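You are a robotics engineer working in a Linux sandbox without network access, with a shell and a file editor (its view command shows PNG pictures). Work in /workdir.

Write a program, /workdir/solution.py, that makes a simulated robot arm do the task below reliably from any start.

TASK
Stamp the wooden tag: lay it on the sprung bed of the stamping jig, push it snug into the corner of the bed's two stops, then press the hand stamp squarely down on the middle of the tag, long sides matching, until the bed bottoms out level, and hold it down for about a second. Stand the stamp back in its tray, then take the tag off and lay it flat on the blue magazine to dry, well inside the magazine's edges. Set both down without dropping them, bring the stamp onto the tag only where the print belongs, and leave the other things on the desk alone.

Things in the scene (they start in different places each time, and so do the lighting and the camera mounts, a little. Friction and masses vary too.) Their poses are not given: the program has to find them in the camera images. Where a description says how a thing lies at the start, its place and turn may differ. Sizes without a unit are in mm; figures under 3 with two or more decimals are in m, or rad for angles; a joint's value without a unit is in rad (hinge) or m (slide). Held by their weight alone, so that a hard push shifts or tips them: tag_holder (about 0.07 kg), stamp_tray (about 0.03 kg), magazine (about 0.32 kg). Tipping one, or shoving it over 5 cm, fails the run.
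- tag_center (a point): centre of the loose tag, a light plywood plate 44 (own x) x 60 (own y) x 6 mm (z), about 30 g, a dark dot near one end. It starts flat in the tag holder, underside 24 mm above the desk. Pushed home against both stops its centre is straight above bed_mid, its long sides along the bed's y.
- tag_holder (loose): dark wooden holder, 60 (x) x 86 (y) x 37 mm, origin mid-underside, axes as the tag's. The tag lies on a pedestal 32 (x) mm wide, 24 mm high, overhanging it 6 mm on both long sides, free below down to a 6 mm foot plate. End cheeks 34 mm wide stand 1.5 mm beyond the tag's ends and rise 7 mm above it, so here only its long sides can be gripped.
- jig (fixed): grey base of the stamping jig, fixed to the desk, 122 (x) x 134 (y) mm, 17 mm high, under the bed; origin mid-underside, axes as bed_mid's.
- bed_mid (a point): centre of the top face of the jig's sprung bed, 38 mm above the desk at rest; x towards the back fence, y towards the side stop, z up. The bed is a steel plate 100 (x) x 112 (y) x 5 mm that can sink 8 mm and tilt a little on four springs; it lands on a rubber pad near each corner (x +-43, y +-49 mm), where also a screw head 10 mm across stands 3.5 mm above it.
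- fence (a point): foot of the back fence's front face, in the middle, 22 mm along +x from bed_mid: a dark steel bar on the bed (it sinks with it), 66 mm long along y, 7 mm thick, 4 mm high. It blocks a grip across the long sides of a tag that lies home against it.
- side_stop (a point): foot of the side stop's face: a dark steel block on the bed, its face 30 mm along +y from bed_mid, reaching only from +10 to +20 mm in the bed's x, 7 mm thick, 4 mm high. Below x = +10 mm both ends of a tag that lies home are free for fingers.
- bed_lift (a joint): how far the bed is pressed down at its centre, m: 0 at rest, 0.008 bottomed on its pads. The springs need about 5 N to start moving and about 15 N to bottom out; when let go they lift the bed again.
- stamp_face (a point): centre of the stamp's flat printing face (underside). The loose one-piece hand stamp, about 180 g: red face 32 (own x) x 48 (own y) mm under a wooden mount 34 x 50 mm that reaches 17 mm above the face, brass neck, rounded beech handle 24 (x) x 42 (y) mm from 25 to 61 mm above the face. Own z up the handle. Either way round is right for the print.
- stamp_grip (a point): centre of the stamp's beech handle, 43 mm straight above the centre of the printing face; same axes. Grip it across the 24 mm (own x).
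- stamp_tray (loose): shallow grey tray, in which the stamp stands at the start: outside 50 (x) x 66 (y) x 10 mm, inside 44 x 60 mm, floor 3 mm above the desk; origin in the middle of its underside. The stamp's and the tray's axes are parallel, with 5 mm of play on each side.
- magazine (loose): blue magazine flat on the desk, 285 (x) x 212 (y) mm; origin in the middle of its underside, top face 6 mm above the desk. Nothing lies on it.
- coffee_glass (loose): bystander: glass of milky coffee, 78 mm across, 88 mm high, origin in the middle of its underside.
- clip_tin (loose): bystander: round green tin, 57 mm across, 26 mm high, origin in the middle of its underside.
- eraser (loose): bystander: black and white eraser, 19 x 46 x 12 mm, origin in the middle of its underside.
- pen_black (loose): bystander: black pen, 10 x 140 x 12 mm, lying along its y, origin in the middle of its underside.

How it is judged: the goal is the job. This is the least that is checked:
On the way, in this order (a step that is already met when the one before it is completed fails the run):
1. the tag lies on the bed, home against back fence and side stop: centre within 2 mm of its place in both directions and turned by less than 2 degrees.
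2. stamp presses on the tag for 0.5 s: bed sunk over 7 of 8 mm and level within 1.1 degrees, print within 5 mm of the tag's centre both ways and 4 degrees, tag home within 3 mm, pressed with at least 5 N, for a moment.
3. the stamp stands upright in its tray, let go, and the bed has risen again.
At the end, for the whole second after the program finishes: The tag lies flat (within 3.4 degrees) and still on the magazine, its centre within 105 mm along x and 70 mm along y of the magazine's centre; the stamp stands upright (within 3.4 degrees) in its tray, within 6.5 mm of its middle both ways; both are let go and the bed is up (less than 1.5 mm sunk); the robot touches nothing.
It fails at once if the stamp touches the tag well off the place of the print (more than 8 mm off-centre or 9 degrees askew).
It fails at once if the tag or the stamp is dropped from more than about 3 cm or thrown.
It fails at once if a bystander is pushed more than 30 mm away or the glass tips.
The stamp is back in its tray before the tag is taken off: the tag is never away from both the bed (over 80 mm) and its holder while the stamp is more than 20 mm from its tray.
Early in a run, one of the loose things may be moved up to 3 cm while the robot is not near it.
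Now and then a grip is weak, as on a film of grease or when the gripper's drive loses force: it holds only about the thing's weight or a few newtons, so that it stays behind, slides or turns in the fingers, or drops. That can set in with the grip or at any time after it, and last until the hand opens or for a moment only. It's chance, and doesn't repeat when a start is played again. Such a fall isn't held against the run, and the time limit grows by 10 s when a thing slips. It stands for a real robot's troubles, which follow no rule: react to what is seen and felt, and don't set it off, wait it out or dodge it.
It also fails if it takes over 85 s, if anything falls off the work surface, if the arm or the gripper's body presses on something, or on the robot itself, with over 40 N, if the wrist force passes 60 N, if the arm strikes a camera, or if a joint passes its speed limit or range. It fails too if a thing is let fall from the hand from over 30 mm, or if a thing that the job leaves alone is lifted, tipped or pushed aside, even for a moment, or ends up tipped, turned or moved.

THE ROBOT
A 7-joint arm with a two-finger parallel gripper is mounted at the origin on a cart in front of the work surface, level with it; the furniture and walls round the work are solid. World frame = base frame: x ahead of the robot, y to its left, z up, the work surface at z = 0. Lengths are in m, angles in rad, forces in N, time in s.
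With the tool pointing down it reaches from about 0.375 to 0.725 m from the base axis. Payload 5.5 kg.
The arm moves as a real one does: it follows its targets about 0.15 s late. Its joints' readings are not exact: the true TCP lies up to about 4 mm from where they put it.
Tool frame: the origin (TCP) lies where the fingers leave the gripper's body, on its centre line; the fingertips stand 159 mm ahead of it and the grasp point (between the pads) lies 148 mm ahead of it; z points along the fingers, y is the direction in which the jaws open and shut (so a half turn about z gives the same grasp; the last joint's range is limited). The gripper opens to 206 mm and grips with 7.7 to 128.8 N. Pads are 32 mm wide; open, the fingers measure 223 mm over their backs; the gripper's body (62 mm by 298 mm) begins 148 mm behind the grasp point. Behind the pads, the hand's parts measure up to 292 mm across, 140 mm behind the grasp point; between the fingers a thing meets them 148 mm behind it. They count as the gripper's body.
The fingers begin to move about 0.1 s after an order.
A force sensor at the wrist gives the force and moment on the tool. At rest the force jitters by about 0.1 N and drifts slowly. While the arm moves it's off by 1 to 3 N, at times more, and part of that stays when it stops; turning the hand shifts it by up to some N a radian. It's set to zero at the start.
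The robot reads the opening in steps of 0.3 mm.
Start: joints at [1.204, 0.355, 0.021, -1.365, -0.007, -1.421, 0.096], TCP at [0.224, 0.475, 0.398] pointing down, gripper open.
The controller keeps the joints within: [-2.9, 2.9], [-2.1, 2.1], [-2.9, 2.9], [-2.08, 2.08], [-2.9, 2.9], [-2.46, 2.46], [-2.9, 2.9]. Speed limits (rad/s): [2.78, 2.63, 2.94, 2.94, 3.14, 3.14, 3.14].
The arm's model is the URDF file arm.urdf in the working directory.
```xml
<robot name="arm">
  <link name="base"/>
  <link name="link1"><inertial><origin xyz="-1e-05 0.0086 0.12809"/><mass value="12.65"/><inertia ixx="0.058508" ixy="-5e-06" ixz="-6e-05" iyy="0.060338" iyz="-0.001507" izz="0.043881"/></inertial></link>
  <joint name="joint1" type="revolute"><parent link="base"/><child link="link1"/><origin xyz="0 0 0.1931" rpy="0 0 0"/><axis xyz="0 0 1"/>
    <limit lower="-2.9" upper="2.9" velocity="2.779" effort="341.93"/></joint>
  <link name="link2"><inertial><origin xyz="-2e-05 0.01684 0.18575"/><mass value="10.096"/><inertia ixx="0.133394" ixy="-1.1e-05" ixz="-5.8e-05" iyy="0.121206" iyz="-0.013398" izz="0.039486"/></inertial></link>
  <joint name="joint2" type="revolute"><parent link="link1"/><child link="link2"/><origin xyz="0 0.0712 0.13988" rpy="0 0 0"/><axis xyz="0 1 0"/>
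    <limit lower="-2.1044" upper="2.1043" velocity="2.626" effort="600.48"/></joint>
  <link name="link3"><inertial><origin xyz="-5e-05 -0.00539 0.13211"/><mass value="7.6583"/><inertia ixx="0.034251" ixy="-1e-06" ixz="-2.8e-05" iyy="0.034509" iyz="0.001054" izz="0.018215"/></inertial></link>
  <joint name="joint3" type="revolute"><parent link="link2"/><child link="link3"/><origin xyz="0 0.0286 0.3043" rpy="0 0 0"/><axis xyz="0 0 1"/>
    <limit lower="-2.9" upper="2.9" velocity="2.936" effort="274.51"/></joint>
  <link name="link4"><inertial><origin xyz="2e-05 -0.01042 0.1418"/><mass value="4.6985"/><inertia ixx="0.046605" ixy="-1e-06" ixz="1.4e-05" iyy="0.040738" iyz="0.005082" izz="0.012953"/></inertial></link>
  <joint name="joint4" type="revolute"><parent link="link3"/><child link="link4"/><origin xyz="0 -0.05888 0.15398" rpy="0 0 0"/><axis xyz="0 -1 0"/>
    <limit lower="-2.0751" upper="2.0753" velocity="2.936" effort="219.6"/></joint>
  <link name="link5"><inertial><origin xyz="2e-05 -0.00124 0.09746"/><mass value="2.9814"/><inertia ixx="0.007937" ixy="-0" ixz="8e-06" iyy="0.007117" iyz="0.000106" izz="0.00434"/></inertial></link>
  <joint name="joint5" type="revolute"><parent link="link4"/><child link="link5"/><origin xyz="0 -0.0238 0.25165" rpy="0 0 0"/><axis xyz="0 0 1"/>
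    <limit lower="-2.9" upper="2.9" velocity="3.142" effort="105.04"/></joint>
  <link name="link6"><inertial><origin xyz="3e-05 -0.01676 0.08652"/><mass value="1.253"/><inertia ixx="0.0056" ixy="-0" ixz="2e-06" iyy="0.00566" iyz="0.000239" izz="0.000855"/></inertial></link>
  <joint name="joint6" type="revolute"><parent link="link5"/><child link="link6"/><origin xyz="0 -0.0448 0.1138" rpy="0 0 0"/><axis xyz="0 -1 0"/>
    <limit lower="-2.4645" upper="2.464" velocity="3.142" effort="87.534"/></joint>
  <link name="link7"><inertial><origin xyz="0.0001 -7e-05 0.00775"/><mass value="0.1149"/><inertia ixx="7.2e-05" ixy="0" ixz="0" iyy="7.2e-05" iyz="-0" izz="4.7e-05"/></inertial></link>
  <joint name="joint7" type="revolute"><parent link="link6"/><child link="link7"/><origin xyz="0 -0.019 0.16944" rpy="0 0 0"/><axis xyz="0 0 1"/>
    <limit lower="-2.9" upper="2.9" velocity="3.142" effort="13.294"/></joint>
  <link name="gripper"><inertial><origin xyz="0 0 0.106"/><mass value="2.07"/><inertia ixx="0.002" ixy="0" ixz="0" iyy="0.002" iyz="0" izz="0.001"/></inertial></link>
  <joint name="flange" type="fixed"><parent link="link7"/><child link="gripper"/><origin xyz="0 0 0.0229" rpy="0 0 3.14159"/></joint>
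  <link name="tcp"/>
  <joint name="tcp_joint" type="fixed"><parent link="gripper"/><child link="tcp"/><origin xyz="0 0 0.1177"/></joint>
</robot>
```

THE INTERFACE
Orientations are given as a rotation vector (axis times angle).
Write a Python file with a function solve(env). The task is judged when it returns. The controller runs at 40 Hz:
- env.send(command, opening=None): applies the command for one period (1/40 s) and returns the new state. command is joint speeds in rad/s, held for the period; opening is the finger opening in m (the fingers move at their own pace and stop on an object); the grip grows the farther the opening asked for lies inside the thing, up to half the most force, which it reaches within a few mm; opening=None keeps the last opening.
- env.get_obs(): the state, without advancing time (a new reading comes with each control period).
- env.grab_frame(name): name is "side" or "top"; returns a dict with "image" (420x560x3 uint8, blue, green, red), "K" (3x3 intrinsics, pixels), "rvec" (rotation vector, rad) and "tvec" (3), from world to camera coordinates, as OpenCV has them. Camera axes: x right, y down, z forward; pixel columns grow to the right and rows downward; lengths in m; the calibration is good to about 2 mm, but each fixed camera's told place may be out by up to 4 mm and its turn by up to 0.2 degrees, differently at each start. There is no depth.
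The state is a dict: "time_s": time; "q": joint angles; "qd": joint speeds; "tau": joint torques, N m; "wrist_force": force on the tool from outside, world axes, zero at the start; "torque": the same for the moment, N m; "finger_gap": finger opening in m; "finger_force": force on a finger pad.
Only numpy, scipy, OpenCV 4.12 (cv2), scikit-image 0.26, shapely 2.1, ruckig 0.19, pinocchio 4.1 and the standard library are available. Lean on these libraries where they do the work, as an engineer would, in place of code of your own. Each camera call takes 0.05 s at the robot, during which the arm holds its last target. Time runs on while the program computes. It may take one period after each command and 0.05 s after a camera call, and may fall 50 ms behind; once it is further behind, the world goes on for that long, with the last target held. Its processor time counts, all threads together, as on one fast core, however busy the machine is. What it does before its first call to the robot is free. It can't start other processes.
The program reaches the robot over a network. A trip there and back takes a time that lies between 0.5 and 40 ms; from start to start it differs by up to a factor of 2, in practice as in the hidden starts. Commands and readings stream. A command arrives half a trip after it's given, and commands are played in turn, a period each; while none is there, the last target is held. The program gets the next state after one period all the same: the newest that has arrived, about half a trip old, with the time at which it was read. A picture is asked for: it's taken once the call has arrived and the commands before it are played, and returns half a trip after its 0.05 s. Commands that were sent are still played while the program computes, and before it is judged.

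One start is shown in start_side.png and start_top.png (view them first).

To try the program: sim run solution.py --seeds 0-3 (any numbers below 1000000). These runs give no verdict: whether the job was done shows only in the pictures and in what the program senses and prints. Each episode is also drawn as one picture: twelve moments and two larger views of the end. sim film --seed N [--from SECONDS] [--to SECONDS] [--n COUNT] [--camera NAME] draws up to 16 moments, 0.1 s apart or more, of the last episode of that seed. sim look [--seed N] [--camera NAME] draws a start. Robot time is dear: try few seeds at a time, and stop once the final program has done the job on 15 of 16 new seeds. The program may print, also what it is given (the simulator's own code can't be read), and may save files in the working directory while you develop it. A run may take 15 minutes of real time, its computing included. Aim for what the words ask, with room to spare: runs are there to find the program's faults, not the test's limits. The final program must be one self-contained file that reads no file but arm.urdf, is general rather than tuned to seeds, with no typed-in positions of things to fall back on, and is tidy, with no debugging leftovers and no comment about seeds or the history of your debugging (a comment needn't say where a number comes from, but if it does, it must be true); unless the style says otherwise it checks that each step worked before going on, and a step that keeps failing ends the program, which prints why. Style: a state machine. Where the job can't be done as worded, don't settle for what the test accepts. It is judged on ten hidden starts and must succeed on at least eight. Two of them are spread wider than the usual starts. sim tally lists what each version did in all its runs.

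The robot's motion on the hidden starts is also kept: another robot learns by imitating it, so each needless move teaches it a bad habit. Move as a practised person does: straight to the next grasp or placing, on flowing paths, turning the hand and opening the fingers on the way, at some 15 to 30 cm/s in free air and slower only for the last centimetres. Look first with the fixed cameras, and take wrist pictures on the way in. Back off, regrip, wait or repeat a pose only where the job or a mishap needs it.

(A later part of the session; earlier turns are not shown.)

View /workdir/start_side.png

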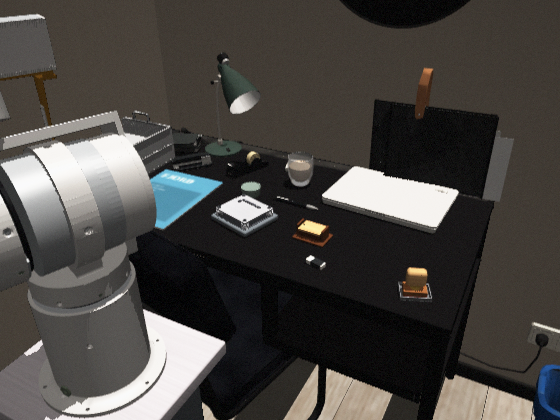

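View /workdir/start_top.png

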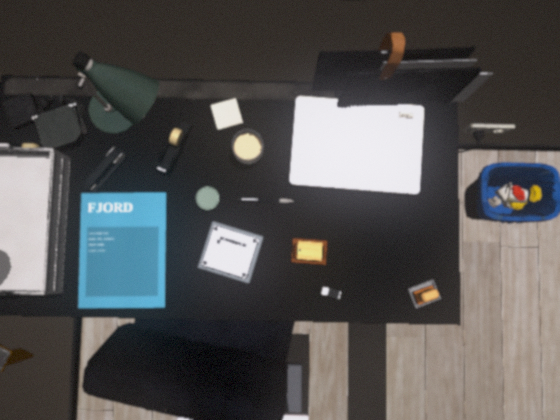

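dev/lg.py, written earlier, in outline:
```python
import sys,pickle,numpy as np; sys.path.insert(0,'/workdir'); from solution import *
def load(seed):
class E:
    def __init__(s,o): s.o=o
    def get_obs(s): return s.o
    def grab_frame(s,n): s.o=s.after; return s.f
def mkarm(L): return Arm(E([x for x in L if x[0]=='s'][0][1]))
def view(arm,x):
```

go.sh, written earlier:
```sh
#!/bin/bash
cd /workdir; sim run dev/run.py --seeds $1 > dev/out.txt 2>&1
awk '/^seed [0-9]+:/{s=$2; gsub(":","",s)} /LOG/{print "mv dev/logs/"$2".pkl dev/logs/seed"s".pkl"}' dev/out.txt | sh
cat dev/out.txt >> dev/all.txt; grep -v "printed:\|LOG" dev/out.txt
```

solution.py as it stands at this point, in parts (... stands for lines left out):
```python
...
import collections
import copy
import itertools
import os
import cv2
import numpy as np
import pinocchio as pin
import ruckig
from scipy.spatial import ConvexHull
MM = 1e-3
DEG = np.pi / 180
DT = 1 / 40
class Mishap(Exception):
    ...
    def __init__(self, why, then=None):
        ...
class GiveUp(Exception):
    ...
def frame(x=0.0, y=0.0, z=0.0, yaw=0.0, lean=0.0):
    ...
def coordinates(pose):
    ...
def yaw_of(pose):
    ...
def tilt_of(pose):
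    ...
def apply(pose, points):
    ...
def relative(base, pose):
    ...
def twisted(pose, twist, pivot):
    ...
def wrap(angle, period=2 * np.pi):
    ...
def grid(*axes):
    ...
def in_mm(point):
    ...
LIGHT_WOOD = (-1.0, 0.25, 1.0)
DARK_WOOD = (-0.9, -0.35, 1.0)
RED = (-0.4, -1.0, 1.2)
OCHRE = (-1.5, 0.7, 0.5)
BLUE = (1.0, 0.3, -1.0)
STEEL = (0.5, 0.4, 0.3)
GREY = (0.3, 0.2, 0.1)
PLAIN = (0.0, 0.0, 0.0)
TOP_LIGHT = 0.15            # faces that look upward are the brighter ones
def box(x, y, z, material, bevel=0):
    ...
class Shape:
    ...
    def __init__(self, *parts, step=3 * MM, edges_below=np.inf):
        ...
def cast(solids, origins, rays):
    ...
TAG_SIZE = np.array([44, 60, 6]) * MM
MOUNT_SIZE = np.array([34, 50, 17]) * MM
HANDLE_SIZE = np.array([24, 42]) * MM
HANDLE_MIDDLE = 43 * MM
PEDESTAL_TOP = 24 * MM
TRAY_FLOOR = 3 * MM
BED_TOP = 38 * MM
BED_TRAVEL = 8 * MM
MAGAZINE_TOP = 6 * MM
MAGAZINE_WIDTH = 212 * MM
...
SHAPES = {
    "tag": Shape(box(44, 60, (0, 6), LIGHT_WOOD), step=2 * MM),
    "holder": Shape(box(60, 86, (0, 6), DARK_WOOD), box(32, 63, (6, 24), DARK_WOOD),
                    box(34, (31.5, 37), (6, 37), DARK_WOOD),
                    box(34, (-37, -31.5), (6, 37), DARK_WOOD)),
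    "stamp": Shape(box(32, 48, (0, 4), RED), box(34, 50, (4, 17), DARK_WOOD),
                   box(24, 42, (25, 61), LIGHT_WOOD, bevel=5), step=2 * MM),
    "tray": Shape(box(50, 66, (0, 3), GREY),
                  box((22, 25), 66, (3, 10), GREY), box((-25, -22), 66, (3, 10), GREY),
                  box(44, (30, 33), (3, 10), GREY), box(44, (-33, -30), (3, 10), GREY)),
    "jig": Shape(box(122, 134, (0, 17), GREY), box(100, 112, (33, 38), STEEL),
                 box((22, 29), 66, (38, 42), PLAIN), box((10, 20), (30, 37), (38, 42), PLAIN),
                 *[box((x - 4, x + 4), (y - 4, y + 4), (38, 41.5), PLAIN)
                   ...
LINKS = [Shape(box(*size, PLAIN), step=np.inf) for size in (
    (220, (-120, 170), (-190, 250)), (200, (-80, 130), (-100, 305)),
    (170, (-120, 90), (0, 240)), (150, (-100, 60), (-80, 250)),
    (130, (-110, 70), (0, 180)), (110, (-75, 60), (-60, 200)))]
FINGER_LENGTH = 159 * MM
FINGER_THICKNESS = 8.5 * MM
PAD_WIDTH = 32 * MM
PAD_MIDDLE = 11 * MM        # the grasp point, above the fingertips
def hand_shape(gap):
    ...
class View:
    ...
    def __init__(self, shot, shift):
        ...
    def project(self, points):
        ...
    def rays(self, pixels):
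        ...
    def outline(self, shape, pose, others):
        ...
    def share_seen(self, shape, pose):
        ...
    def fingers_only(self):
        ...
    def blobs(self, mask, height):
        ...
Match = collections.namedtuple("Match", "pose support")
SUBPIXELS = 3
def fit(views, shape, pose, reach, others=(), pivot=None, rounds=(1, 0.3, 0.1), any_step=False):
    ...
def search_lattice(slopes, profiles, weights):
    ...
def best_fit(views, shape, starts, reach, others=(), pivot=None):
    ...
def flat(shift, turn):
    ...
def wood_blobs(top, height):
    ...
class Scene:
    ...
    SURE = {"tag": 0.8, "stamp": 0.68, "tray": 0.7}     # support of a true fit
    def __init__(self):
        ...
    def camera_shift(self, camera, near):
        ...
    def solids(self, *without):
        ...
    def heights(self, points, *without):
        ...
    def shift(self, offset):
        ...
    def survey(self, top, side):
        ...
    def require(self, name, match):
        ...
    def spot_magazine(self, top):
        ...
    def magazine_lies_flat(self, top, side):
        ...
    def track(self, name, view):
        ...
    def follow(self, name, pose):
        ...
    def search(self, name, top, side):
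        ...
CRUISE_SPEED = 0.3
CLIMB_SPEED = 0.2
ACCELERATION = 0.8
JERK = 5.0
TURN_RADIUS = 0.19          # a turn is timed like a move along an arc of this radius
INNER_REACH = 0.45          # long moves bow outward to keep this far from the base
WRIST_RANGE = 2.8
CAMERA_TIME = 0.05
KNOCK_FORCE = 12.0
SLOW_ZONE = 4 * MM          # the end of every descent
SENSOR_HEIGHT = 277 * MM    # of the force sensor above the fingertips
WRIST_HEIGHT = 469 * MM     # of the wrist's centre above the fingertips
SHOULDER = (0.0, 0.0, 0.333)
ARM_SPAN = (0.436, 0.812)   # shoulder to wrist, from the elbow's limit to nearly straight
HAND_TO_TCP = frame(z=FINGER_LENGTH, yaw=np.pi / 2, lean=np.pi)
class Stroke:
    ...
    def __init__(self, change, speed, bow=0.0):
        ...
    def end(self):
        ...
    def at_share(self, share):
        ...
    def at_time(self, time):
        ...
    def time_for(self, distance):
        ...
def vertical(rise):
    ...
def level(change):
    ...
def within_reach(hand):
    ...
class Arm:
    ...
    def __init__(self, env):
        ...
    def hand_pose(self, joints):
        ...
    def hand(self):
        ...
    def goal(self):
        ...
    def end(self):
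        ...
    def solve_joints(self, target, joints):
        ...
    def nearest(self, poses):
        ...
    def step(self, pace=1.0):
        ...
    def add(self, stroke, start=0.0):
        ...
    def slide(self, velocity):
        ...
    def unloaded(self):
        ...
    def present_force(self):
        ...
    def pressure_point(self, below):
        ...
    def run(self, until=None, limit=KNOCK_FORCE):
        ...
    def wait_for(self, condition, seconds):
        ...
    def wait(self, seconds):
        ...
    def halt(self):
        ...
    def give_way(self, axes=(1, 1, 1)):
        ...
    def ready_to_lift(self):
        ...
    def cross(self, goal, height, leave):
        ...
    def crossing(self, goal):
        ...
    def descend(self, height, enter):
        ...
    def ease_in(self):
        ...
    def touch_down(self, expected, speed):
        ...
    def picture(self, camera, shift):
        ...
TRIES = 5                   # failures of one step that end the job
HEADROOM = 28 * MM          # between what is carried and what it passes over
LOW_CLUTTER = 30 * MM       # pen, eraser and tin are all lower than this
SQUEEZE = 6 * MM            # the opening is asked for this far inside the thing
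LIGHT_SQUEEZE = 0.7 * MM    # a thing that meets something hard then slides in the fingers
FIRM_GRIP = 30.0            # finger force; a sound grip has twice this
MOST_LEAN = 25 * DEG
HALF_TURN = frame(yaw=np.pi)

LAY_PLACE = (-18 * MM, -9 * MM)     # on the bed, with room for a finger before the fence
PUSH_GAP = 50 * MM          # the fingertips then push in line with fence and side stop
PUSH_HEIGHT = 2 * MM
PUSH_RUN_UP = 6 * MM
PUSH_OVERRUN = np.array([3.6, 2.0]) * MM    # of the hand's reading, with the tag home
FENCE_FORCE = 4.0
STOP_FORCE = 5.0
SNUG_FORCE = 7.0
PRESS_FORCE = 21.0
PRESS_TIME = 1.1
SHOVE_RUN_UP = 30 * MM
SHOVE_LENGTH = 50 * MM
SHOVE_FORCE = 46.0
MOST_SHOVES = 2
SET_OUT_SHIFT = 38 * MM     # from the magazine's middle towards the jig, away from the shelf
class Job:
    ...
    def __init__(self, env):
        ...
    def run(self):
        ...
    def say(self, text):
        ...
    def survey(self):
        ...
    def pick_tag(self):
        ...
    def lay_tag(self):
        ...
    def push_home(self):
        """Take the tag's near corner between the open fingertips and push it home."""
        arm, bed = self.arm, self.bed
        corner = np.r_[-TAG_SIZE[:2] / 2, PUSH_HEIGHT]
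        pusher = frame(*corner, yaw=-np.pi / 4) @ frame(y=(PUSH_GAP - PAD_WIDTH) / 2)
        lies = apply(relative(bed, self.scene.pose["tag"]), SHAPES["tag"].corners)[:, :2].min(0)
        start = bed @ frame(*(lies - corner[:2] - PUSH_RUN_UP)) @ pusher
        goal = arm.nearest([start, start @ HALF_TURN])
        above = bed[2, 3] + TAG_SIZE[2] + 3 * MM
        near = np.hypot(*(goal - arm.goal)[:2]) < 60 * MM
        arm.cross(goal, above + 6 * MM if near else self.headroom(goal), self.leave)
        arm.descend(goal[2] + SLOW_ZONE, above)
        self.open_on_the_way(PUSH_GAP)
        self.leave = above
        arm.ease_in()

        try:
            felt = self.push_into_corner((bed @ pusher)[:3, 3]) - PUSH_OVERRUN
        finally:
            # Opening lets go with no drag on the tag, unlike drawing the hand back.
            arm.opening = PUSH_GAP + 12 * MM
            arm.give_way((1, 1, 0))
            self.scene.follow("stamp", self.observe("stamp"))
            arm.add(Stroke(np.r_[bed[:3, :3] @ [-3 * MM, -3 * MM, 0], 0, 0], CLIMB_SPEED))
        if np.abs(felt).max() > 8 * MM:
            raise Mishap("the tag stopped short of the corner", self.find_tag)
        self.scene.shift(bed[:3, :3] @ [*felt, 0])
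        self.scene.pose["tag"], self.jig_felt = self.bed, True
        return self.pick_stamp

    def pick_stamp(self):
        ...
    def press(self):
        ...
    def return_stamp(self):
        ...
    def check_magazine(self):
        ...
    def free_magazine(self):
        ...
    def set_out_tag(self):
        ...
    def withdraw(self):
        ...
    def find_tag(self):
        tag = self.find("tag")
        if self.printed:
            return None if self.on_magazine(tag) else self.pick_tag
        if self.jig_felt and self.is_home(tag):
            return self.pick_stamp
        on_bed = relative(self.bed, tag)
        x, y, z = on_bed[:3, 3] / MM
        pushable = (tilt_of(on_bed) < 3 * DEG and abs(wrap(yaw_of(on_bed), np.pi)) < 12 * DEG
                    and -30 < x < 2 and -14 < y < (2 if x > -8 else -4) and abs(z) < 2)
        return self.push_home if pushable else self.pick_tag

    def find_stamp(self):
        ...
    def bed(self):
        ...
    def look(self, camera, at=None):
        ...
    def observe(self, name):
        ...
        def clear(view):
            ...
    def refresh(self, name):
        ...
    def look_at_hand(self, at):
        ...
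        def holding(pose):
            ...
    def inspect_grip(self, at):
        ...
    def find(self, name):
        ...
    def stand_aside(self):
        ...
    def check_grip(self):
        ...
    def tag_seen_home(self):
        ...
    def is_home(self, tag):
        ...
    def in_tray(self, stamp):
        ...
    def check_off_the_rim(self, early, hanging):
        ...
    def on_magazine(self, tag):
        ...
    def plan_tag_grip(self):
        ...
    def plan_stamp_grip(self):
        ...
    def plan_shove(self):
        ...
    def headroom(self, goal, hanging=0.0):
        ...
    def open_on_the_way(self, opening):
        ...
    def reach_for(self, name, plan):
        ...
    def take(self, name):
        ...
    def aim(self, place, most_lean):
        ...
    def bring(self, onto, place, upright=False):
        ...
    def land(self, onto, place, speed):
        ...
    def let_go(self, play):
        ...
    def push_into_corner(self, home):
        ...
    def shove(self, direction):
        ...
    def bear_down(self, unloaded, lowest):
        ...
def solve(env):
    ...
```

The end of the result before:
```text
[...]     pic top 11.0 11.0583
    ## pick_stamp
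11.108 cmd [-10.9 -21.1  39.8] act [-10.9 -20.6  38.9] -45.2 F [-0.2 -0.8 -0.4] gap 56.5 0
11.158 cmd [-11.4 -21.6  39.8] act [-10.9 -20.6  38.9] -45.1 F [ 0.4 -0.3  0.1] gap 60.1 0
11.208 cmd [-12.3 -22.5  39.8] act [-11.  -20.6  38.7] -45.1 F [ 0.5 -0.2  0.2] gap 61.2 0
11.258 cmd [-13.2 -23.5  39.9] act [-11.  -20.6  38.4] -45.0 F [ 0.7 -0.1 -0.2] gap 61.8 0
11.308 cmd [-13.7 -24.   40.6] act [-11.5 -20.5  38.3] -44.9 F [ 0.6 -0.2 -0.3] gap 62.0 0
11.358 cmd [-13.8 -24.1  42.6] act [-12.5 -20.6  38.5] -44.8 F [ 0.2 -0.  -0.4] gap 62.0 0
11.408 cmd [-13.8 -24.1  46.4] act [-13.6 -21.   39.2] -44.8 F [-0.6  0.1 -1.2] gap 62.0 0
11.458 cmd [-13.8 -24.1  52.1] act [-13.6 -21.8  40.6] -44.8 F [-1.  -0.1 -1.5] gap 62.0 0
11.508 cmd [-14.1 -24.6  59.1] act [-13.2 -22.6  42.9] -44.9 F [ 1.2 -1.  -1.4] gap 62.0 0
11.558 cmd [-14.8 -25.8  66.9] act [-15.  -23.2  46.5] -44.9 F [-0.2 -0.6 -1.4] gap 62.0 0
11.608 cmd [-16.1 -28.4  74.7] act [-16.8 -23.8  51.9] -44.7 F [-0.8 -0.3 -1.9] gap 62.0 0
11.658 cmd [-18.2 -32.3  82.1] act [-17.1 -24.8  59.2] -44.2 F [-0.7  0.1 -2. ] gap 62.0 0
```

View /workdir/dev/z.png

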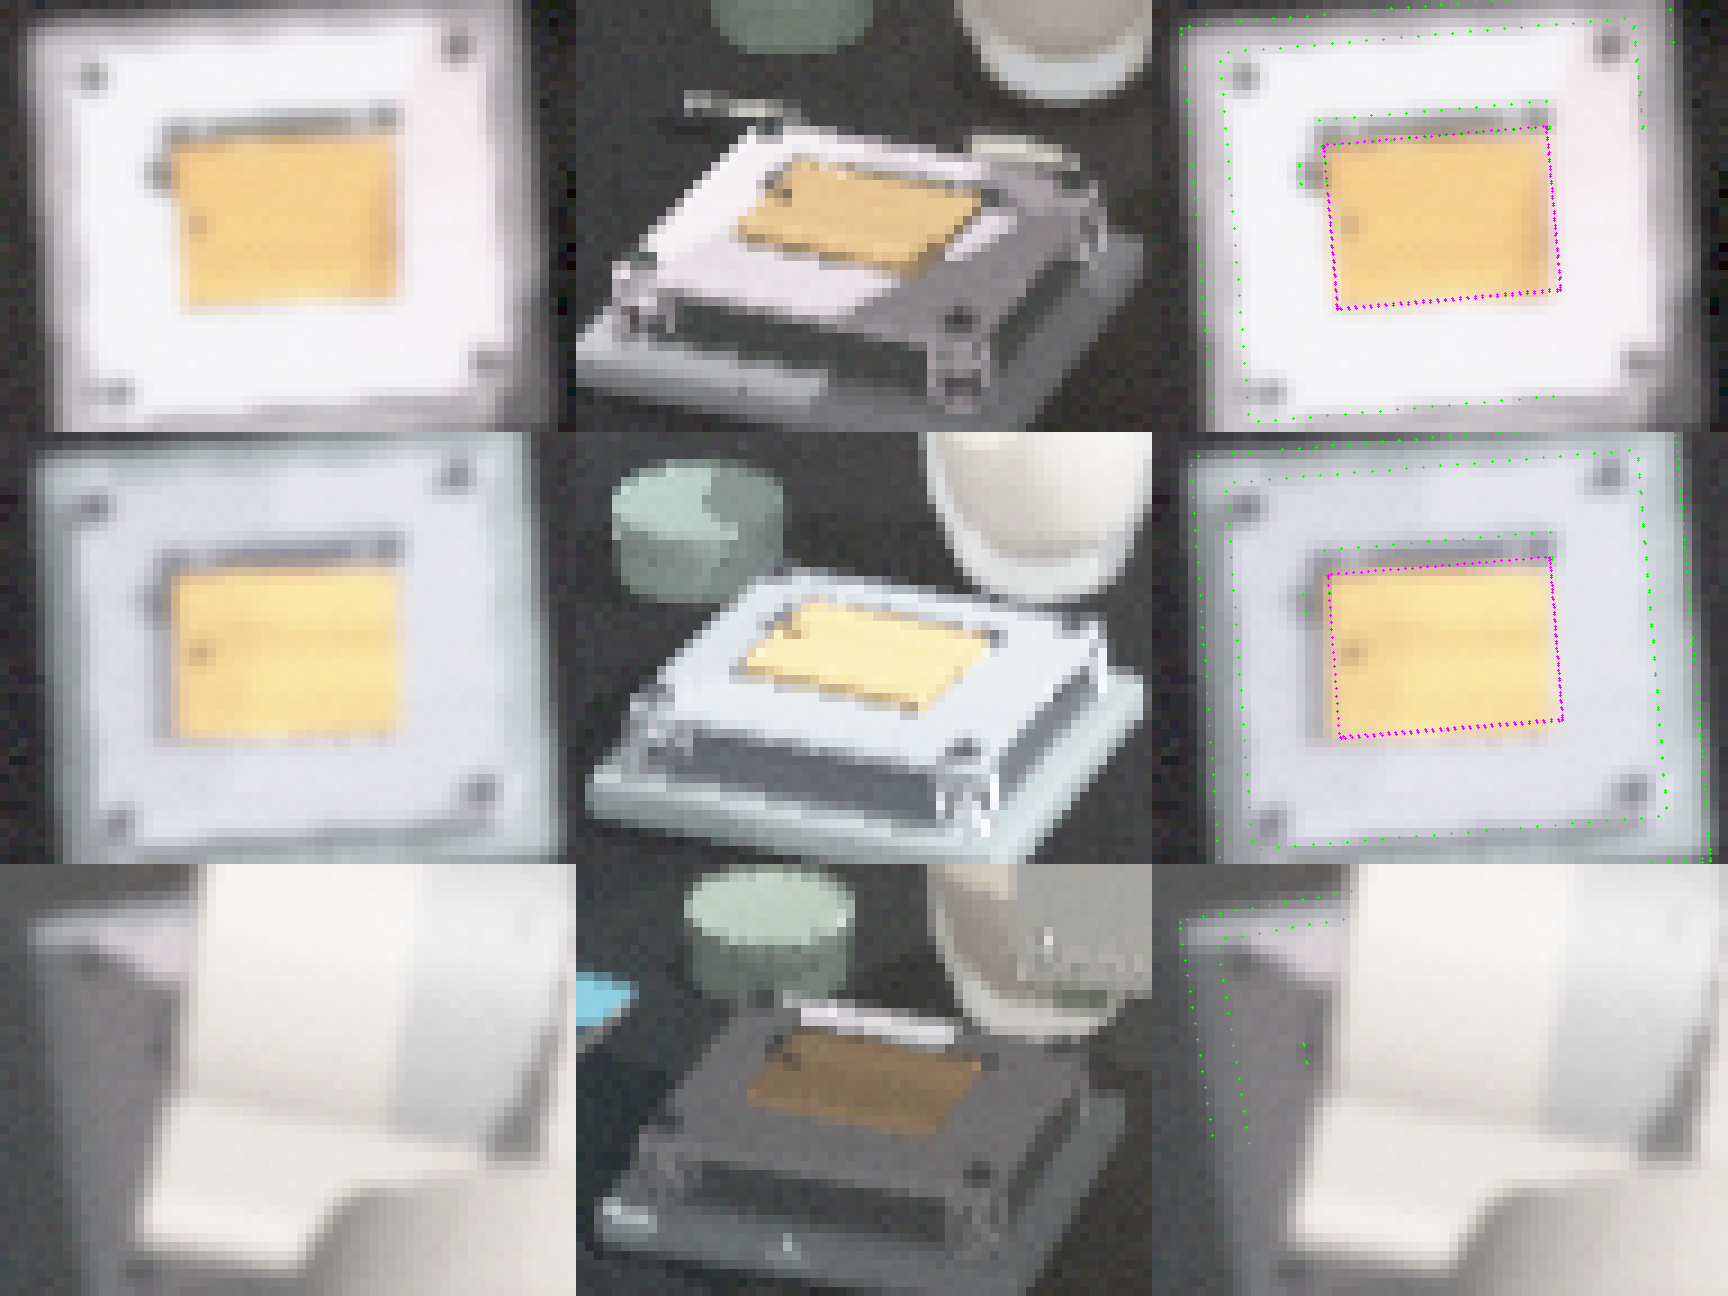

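```bash
cd /workdir && cat > dev/push.py <<'EOF'
import sys; sys.path.insert(0,'/workdir/dev')
from lg import *
tiles=[]
for sd in sys.argv[1:]:
    L=load(sd); arm=mkarm(L)
    try:
        h=[i for i,x in enumerate(L) if x[0]=='m' and x[2]=='push_home'][0]; i=[i for i,x in enumerate(L) if x[0]=='m' and x[2]=='pick_stamp'][0]
    except IndexError: continue
    seen=[x[2] for x in L[i:] if x[0]=='m' and 'tag seen' in x[2]]
    B=[x for x in L[:i] if x[0]=='f'][-1][5]['jig']@frame(z=BED_TOP)
    S=[x[1] for x in L[h:i] if x[0]=='s']
    P=np.array([relative(B,arm.hand_pose(o['q']))[:3,3] for o in S])*1e3-[-15.64,-23.64,0]; F=np.array([o['wrist_force']@B[:3,:3] for o in S])
    k=np.flatnonzero(P[:,2]<4.5)[0]; P=P[k:]; F=F[k:]-np.median(F[k:k+5],0)
    c=np.flatnonzero(np.linalg.norm(F[:,:2],axis=1)>3); c=c[c>10][0]
    print(sd,'first',P[c],F[c],'mid',P[(c+len(P))//2],F[(c+len(P))//2],'end',P[-3],F[-3],'n',len(P)-c,'yaw %.0f'%(yaw_of(B)/DEG),seen[:1])
EOF
python3 dev/push.py 210 211 212 202 203 135 3 8 9 10 11 12 13 14 15 16 102 108 112 6 7; git -C /workdir log --oneline 2>/dev/null | head -3
```

```text
210 first [-2.3 12.3 -0.4] [ 7.5 -0.1 -1.9] mid [-16.1 -12.8   1.3] [ 2.2 -0.9 -6.4] end [ 2.7 -0.2  1.8] [ -8.1 -17.4  -0.9] n 137 yaw 4 ['  tag seen (-0.5, 0.7) mm and -3.1 deg from home']
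211 first [-2.2 13.  -0.5] [ 8.3  0.2 -1.7] mid [-2.8 -4.5  2.1] [ 3.4  0.1 -6.2] end [4.3 2.1 1.8] [-11.  -19.7  -0.6] n 161 yaw 5 ['  tag seen (-1.1, 1.5) mm and -3.1 deg from home']
212 first [-2.2 14.3 -0.5] [ 7.7 -0.2 -1.8] mid [-11.7 -10.3   1.9] [ 4.6 -0.7 -7.3] end [2.9 0.9 1.2] [ -6.3 -17.3  -0.8] n 145 yaw 10 ['  tag seen (-2.7, 0.1) mm and -1.0 deg from home']
202 first [-2.7 14.1  0. ] [ 6.4 -0.4 -2.4] mid [-15.2 -10.9   1.3] [ 3.5 -0.  -7.6] end [3.2 1.5 1.5] [ -7.7 -16.8  -1. ] n 136 yaw 6 ['  tag seen (-0.3, -0.0) mm and -0.6 deg from home']
203 first [-2.5 12.2 -0.3] [ 6.7 -0.6 -2.6] mid [-21.6 -13.9   1.2] [ 0.6  0.9 -7.2] end [ 2.2 -0.3  1.7] [ -8.2 -13.9  -1.2] n 129 yaw 15 ['  tag seen (0.2, 0.3) mm and 0.1 deg from home']
135 first [-2.4 13.2 -0.4] [ 7.4  1.2 -2.6] mid [-4.2 -5.3  2.3] [ 4.3  2.1 -6.1] end [3.4 2.4 1.6] [ -6.9 -13.6  -1.2] n 153 yaw 17 ['  tag seen (-0.7, 0.4) mm and -0.9 deg from home']
3 first [-2.7 13.3 -0.2] [ 7.2 -0.4 -2.5] mid [-4.2 -5.3  2.3] [ 3.9 -0.7 -6. ] end [4.1 2.8 1.2] [ -4.9 -14.   -1. ] n 153 yaw 6 ['  tag seen (0.1, 0.4) mm and -0.1 deg from home']
8 first [-2.4 13.1 -0.3] [ 7.8  0.6 -2.4] mid [-7.2 -7.1  2.2] [ 0.3  3.3 -6. ] end [3.7 1.8 1.7] [-11.2 -14.4  -1. ] n 147 yaw 13 []
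9 first [-2.5 13.7 -0.3] [ 6.8  2.8 -2.6] mid [-1.9 -3.8  1.9] [ 2.3 -1.  -6.7] end [3.9 3.2 1.7] [ -4.8 -16.6  -1.9] n 168 yaw -11 []
10 first [-2.5 13.3 -0.2] [ 7.1  0.2 -2.7] mid [-4.8 -5.5  2.3] [ 3.7  1.4 -6.8] end [3.8 2.8 2.2] [-10.2 -17.6  -1.4] n 151 yaw 7 []
11 first [-2.1 10.8 -0.5] [ 7.6  1.8 -1.9] mid [-20.7 -15.    1.1] [ 0.   0.4 -7. ] end [ 2.8 -0.7  2.1] [ -5.3 -11.6  -3.6] n 129 yaw -16 []
12 first [-2.2 13.3 -0.4] [ 8.1  0.8 -2.1] mid [-3.1 -4.7  2.2] [ 3.3  1.  -6.5] end [3.8 4.1 2.2] [-10.1 -17.8  -1.5] n 158 yaw 2 []
13 first [-2.6 14.7 -0.2] [ 7.  -1.5 -2.3] mid [-1.6 -4.   2.1] [ 2.9  1.9 -6. ] end [4.1 2.6 1.1] [ -4.4 -13.7  -1. ] n 164 yaw 8 []
14 first [-2.5 13.4 -0.1] [ 7.6 -0.8 -2.4] mid [-8.8 -7.7  2. ] [ 2.8  0.7 -6.6] end [3.7 2.4 1.2] [ -5.5 -13.7  -0.8] n 145 yaw 11 []
15 first [-2.6  9.6 -0.1] [ 7.4  0.8 -2.5] mid [-4.2 -4.9  2.2] [ 4.6 -0.3 -6.3] end [5.5 1.6 2.1] [ -5.2 -15.5  -2.4] n 153 yaw -13 []
16 first [-2.6 14.6 -0. ] [ 6.4 -0.4 -2.7] mid [-9.8 -8.2  1.9] [ 0.4 -0.3 -6.4] end [2.3 3.  1.4] [ -8.4 -15.1  -1. ] n 142 yaw -4 []
102 first [-2.3 13.4 -0.6] [ 7.8 -1.4 -1.8] mid [-2.2 -4.4  2.1] [ 3.3  0.3 -5.8] end [5.5 3.2 1. ] [ -3.8 -12.2  -3.9] n 166 yaw 17 []
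108 first [-2.6 13.9 -0.2] [ 7.   1.  -2.5] mid [-6.8 -6.6  2.3] [ 3.9  0.5 -5.9] end [3.3 2.3 2.1] [ -9.6 -18.   -1.1] n 146 yaw -5 []
112 first [-2.6  9.1  0. ] [ 9.1  2.2 -2.9] mid [-1.6 -3.4  2. ] [ 4.7 -0.1 -6.3] end [5.5 3.7 2. ] [ -2.4 -16.5  -1.6] n 169 yaw -15 []
6 first [-2.4 12.3 -0.3] [ 6.9 -1.  -2. ] mid [-15.4 -11.9   1.3] [ 4.9 -1.1 -5.9] end [3.  1.2 1.2] [ -2.8 -14.1  -0.6] n 137 yaw 3 []
7 first [-2.4  7.7 -0.1] [ 7.6  0.8 -2.5] mid [-9.2 -7.7  2.1] [ 3.9 -1.1 -6.4] end [2.7 2.7 2.2] [ -5.6 -15.6  -2.7] n 143 yaw -9 []
```

```bash
cd /workdir && python3 - <<'EOF'
s=open('dev/push.py').read()
s=s.replace("k=np.flatnonzero(P[:,2]<4.5)[0]","k=np.flatnonzero(P[:,2]>4.5)[-1]")
i=s.index("    print(sd,")
s=s[:i]+'''    Tq=np.array([o['torque']@B[:3,:3] for o in S])[k:]; Tq=Tq-np.median(Tq[c-12:c-6],0); F=F-np.median(F[c-12:c-6],0)
    print(sd,'yaw %.0f'%(yaw_of(B)/DEG),'at',B[:2,3]*1e3,seen[:1])
    print('   '+'\\n   '.join('p %5.1f %5.1f %4.1f  F %5.1f %5.1f %4.1f  Tz %4.0f'%(*P[n],*F[n],Tq[n,2]*1e3) for n in [*range(c,len(P)-3,5),len(P)-3]))
'''
open('dev/push.py','w').write(s)
EOF
python3 dev/push.py 210 211 212 202 203 135 3 11 12 13 15 102 112
```

```text
210 yaw 4 at [595.5 -38.1] ['  tag seen (-0.5, 0.7) mm and -3.1 deg from home']
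   p   2.6  -3.6  2.3  F  -2.7  -1.8  0.6  Tz  101
   p   3.2  -3.7  2.2  F  -5.9  -3.3  2.5  Tz  209
   p   3.3  -3.6  2.1  F  -6.4  -4.4  2.4  Tz  220
   p   3.3  -2.9  2.1  F  -8.8  -6.9  3.5  Tz  325
   p   3.5  -2.0  2.1  F -13.1 -11.3  5.3  Tz  479
   p   3.2  -1.2  2.0  F -13.3 -11.5  5.5  Tz  509
   p   2.8  -0.4  1.7  F -12.0 -15.6  5.8  Tz  338
   p   2.7  -0.2  1.8  F -11.1 -16.7  5.6  Tz  274
211 yaw 5 at [619.4   7.3] ['  tag seen (-1.1, 1.5) mm and -3.1 deg from home']
   p   5.0  -3.3  2.3  F  -2.5  -1.6  0.7  Tz   85
   p   5.4  -3.4  2.2  F  -6.4  -2.4  2.6  Tz  216
   p   5.5  -3.2  2.1  F  -6.8  -4.1  2.8  Tz  227
   p   5.6  -2.3  2.1  F  -9.0  -7.5  3.9  Tz  334
   p   5.6  -1.7  2.2  F -11.5 -10.2  5.0  Tz  412
   p   5.6  -1.1  2.2  F -13.3 -11.8  5.0  Tz  491
   p   5.2  -0.2  2.1  F -14.0 -11.9  5.3  Tz  540
   p   4.7   0.8  1.9  F -15.5 -12.6  5.5  Tz  577
   p   4.5   1.6  1.7  F -14.8 -15.8  5.8  Tz  499
   p   4.4   2.0  1.8  F -13.9 -18.4  5.4  Tz  385
   p   4.3   2.1  1.8  F -13.6 -19.6  5.6  Tz  354
212 yaw 10 at [640.8  -4.8] ['  tag seen (-2.7, 0.1) mm and -1.0 deg from home']
   p   3.7  -3.6  2.3  F  -3.0  -1.2  0.7  Tz  103
   p   4.0  -3.6  2.1  F  -6.5  -1.9  2.8  Tz  213
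   p   4.0  -3.5  2.1  F  -6.9  -2.7  2.8  Tz  227
   p   4.2  -2.7  2.1  F  -9.4  -6.4  3.9  Tz  337
   p   4.2  -1.8  2.1  F -12.5 -10.5  5.0  Tz  458
   p   3.7  -1.0  1.8  F -11.9 -10.4  5.2  Tz  453
   p   3.2   0.1  1.4  F -12.7 -12.0  5.6  Tz  474
   p   2.9   0.9  1.2  F -10.0 -16.4  5.7  Tz  261
202 yaw 6 at [463.9 -62.8] ['  tag seen (-0.3, -0.0) mm and -0.6 deg from home']
   p   2.9  -3.4  2.2  F  -3.0  -0.7  0.9  Tz   95
   p   3.2  -3.3  2.0  F  -6.1  -1.7  2.6  Tz  204
   p   3.3  -3.0  2.0  F  -7.7  -2.3  3.1  Tz  232
   p   3.6  -2.0  2.0  F -10.7  -3.0  4.2  Tz  338
   p   3.7  -0.9  2.0  F -12.9  -6.2  5.2  Tz  419
   p   3.6   0.2  1.8  F -13.1 -10.1  5.2  Tz  476
   p   3.2   1.3  1.6  F -11.2 -14.4  5.7  Tz  288
   p   3.2   1.5  1.5  F -11.4 -17.0  5.8  Tz  246
203 yaw 15 at [539.9  -0.5] ['  tag seen (0.2, 0.3) mm and 0.1 deg from home']
   p   2.1  -3.5  2.3  F  -3.1  -0.5  0.7  Tz   98
   p   2.4  -3.3  2.1  F  -6.4  -1.4  2.4  Tz  212
   p   2.5  -3.1  2.0  F  -7.4  -1.8  2.8  Tz  244
   p   2.7  -2.3  2.0  F -10.6  -6.0  4.0  Tz  352
   p   2.8  -1.4  2.0  F -12.8  -9.6  5.3  Tz  465
   p   2.3  -0.5  1.7  F -10.3 -12.3  5.6  Tz  295
   p   2.2  -0.3  1.7  F  -9.5 -14.8  5.6  Tz  203
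135 yaw 17 at [550.2  94. ] ['  tag seen (-0.7, 0.4) mm and -0.9 deg from home']
   p   3.6  -3.3  2.3  F  -2.8   0.6  0.6  Tz   82
   p   4.0  -3.3  2.1  F  -6.6   0.9  2.7  Tz  207
   p   4.1  -3.2  2.1  F  -7.2  -0.5  3.0  Tz  224
   p   4.2  -2.6  2.1  F  -8.7  -2.9  3.4  Tz  287
   p   4.4  -1.5  2.1  F -10.7  -3.4  4.0  Tz  347
   p   4.5  -0.6  2.1  F -11.4  -6.3  4.3  Tz  400
   p   4.2   0.2  1.9  F -10.8  -9.2  4.7  Tz  399
   p   3.9   1.2  1.8  F -12.0 -10.5  5.1  Tz  442
   p   3.6   1.9  1.6  F -10.7 -11.6  5.3  Tz  382
   p   3.4   2.4  1.6  F -10.3 -15.3  5.2  Tz  276
3 yaw 6 at [490.9 -57.7] ['  tag seen (0.1, 0.4) mm and -0.1 deg from home']
   p   4.4  -3.3  2.2  F  -3.1   0.0  1.3  Tz   86
   p   4.7  -3.3  2.1  F  -6.5   0.4  2.9  Tz  199
   p   4.8  -3.2  2.0  F  -7.3  -0.8  3.0  Tz  220
   p   5.0  -2.6  2.1  F  -9.6  -2.8  4.0  Tz  303
   p   5.2  -1.6  2.0  F -12.5  -3.4  5.0  Tz  401
   p   5.0  -0.3  1.8  F -10.0  -3.4  4.3  Tz  324
   p   4.8   0.6  1.7  F  -9.9  -7.7  4.8  Tz  335
   p   4.5   1.6  1.5  F -10.1  -9.1  5.4  Tz  391
   p   4.2   2.6  1.2  F  -9.0 -12.7  5.5  Tz  242
   p   4.1   2.8  1.2  F  -8.0 -13.7  5.5  Tz  181
11 yaw -16 at [610.4 -77.5] []
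   p   2.5  -2.9  2.3  F  -2.8  -1.6  0.7  Tz   94
   p   3.1  -2.9  2.1  F  -5.7  -3.3  2.3  Tz  210
   p   3.1  -2.8  2.1  F  -5.8  -4.2  2.5  Tz  207
   p   3.0  -1.9  2.1  F  -7.3  -5.9  2.8  Tz  251
   p   2.9  -1.0  2.1  F  -6.6 -10.3  2.6  Tz  116
   p   2.8  -0.7  2.1  F  -6.7 -12.4  2.8  Tz   78
12 yaw 2 at [576.   33.7] []
   p   4.4  -3.3  2.3  F  -2.8  -0.2  1.1  Tz   72
   p   4.8  -3.3  2.1  F  -6.3  -0.4  2.9  Tz  193
   p   4.8  -2.9  2.1  F  -6.3  -2.7  3.0  Tz  198
   p   4.8  -1.8  2.1  F  -6.4  -2.4  3.0  Tz  214
   p   4.8  -0.5  2.1  F  -6.5  -4.2  3.2  Tz  241
   p   4.8   0.6  2.1  F  -9.3  -8.2  4.0  Tz  334
   p   4.5   1.5  2.1  F -10.7 -10.0  4.8  Tz  401
   p   4.2   2.6  2.1  F -12.9 -11.4  5.0  Tz  480
   p   3.8   3.6  2.1  F -13.7 -15.0  5.5  Tz  450
   p   3.8   4.0  2.2  F -12.9 -17.8  5.6  Tz  334
   p   3.8   4.1  2.2  F -12.9 -18.6  5.5  Tz  316
13 yaw 8 at [ 506.4 -100.4] []
   p   4.2  -3.3  2.2  F  -3.0  -0.8  1.3  Tz  106
   p   4.5  -3.1  2.0  F  -6.9  -2.0  3.0  Tz  229
   p   4.6  -3.1  2.0  F  -7.5  -2.4  3.2  Tz  249
   p   4.9  -2.3  2.0  F -10.8  -2.9  4.5  Tz  352
   p   4.9  -1.3  1.9  F -10.4  -2.6  4.7  Tz  354
   p   4.5   0.2  1.5  F  -8.2  -2.4  4.9  Tz  261
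   p   4.4   1.2  1.3  F  -7.9  -6.9  5.5  Tz  297
   p   4.1   2.1  1.0  F  -5.5 -11.0  5.2  Tz  110
   p   4.0   2.4  1.0  F  -5.4 -14.9  5.4  Tz   34
   p   4.0   2.5  1.1  F  -5.2 -15.2  5.2  Tz   22
   p   4.0   2.6  1.1  F  -5.7 -16.6  5.2  Tz    9
   p   4.1   2.6  1.1  F  -7.3 -15.7  5.2  Tz   47
15 yaw -13 at [508.5 -66.3] []
   p   5.6  -2.8  2.2  F  -3.1   0.0  1.1  Tz   87
   p   5.9  -2.8  2.0  F  -6.9  -0.1  3.0  Tz  213
   p   5.9  -2.8  2.0  F  -6.8  -0.5  2.8  Tz  204
   p   5.9  -2.1  2.0  F  -6.2  -1.6  2.7  Tz  198
   p   5.9  -1.3  2.0  F  -6.3  -4.2  2.4  Tz  220
   p   5.8  -0.3  2.1  F  -8.8  -6.6  3.4  Tz  308
   p   5.5   0.7  2.1  F  -9.8  -8.3  3.7  Tz  327
   p   5.5   1.4  2.1  F  -9.3 -12.2  3.0  Tz  190
   p   5.5   1.6  2.1  F  -9.6 -15.0  3.6  Tz  136
102 yaw 17 at [671.3  14. ] []
   p   5.5  -3.6  2.4  F  -3.1  -0.4  0.8  Tz  103
   p   5.9  -3.5  2.2  F  -7.0  -0.8  2.9  Tz  225
   p   5.9  -3.4  2.1  F  -7.5  -1.4  3.1  Tz  245
   p   6.0  -2.7  2.1  F  -9.5  -2.2  4.1  Tz  311
   p   5.6  -1.3  1.7  F  -6.3  -1.6  4.0  Tz  210
   p   5.4   0.2  1.2  F  -3.1  -2.2  1.7  Tz  116
   p   5.0   1.7  0.5  F  -1.4  -1.4  1.6  Tz   50
   p   5.2   2.9  0.4  F  -3.5  -9.6  1.4  Tz  -57
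   p   5.4   3.2  0.8  F  -4.7 -11.6  1.6  Tz  -72
   p   5.4   3.2  0.9  F  -4.7 -12.8  1.8  Tz  -80
   p   5.5   3.2  1.0  F  -6.8 -12.3  2.0  Tz  -35
112 yaw -15 at [460.9 -12.3] []
   p   5.9  -1.9  2.2  F  -3.0   0.1  1.1  Tz   92
   p   6.2  -2.4  2.0  F  -6.8   2.5  2.9  Tz  182
   p   6.2  -2.4  2.0  F  -7.2   2.5  3.1  Tz  189
   p   6.1  -2.4  2.0  F  -7.9   2.0  3.4  Tz  213
   p   6.1  -1.8  2.1  F  -6.6  -1.8  2.9  Tz  221
   p   5.9  -0.7  2.0  F  -4.9  -1.7  1.9  Tz  161
   p   5.8   0.6  2.1  F  -3.9  -2.5  1.6  Tz  140
   p   5.7   2.1  2.2  F  -5.9  -5.0  2.2  Tz  226
   p   5.4   3.1  2.0  F  -5.3  -9.8  3.2  Tz   77
   p   5.3   3.6  2.0  F  -4.8 -14.7  3.8  Tz  -47
   p   5.4   3.7  2.0  F  -6.5 -16.0  5.0  Tz  -42
   p   5.5   3.7  2.0  F  -7.1 -16.3  5.0  Tz  -37
```

```bash
cd /workdir && python3 - <<'EOF'
s=open('solution.py').read()
def rep(a,b):
    global s
    assert s.count(a)==1,a
    s=s.replace(a,b)
rep('''PUSH_GAP = 50 * MM          # the fingertips then push in line with fence and side stop
''','''# Where the fingertips bear, from the tag's near corner: along its end and along its side.
# Further along the side, the pad's friction would turn the tag off the fence; nearer the
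# corner, the finger would catch on a screw head.
PUSH_POINTS = np.array([30, 21]) * MM
PUSH_GAP = np.hypot(*PUSH_POINTS)
''')
rep('''        pusher = frame(*corner, yaw=-np.pi / 4) @ frame(y=(PUSH_GAP - PAD_WIDTH) / 2)
''','''        between = frame(*PUSH_POINTS / 2, yaw=-np.arctan2(PUSH_POINTS[1], PUSH_POINTS[0]))
        pusher = frame(*corner) @ between @ frame(y=-PAD_WIDTH / 2)
''')
rep('''        pushable = (tilt_of(on_bed) < 3 * DEG and abs(wrap(yaw_of(on_bed), np.pi)) < 12 * DEG
                    and -30 < x < 2 and -14 < y < (2 if x > -8 else -4) and abs(z) < 2)
        return self.push_home if pushable else self.pick_tag
''','''        square = tilt_of(on_bed) < 3 * DEG and abs(wrap(yaw_of(on_bed), np.pi)) < 12 * DEG
        # The tag must pass the side stop, and the pushing finger the screw head.
        clear = -30 < x < 2 and max(-14, 0.55 * x - 4) < y < (2 if x > -8 else -4)
        return self.push_home if square and clear and abs(z) < 2 else self.pick_tag
''')
open('solution.py','w').write(s)
EOF
cat > dev/inject.py <<'EOF'
take=j.take
def take2(name):
    if name=='stamp':
        j.is_home(j.scene.track('tag',j.look('side',at='tag'))); raise S.GiveUp('test ends here')
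    take(name)
j.take=take2
S.TRIES=1
EOF
sed -i 's/-\[-15.64,-23.64,0\]/-[-16.2,-32.6,0]/' dev/push.py
bash dev/go.sh 210-212 | grep "seed\|seen\|gave"; python3 dev/push.py 210 211 212
```

```text
seed 210: ran (13.99 s, 0.16 s of it while the program computed)
     12.6 s    tag seen (0.5, 0.5) mm and 0.7 deg from home
     12.7 s    tag seen (0.3, 0.2) mm and -0.2 deg from home
    gave up: test ends here
seed 211: ran (15.86 s, 0.17 s of it while the program computed)
     14.5 s    tag seen (0.4, 1.1) mm and -0.5 deg from home
     14.6 s    tag seen (0.5, 0.8) mm and -0.1 deg from home
    gave up: test ends here
seed 212: ran (5.93 s, 0.18 s of it while the program computed)
    gave up: lay_tag failed 1 times: the grip on the tag has gone weak
seed 210 drawn, picture: /workdir/pics/film_114_210.png
seed 211 drawn, picture: /workdir/pics/film_114_211.png
seed 212 drawn, picture: /workdir/pics/film_114_212.png
210 yaw 4 at [595.3 -38.2] ['  tag seen (0.5, 0.5) mm and 0.7 deg from home']
   p   2.3  -3.7  2.4  F  -2.4  -2.3  0.4  Tz   59
   p   3.0  -3.8  2.2  F  -5.1  -4.8  2.1  Tz  156
   p   3.2  -3.8  2.2  F  -6.0  -5.6  2.4  Tz  181
   p   3.2  -3.3  2.2  F  -7.5  -7.8  3.0  Tz  231
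   p   3.4  -2.3  2.2  F  -9.1  -8.5  2.8  Tz  281
   p   3.6  -1.2  2.2  F -10.1  -9.4  2.9  Tz  314
   p   3.3  -0.1  2.0  F  -8.3 -12.1  3.5  Tz  194
   p   3.3   0.1  1.9  F  -8.6 -14.6  4.3  Tz  153
211 yaw 5 at [619.8   7.2] ['  tag seen (0.4, 1.1) mm and -0.5 deg from home']
   p   4.5  -3.3  2.3  F  -2.8  -1.6  0.9  Tz   73
   p   4.9  -3.3  2.1  F  -6.5  -2.8  2.6  Tz  180
   p   5.0  -3.1  2.1  F  -7.7  -5.0  3.5  Tz  228
   p   5.0  -2.6  2.1  F -10.0  -9.0  4.7  Tz  306
   p   5.1  -2.2  2.2  F -11.0 -11.1  5.1  Tz  350
   p   5.1  -1.8  2.3  F -12.5 -13.5  5.3  Tz  409
   p   5.1  -0.6  2.2  F  -9.4  -8.5  2.9  Tz  299
   p   4.9   0.8  2.0  F  -8.8  -9.5  2.5  Tz  292
   p   4.7   2.1  1.9  F  -8.5 -11.3  2.5  Tz  247
   p   4.7   2.4  1.8  F  -9.4 -15.7  3.6  Tz  193
```

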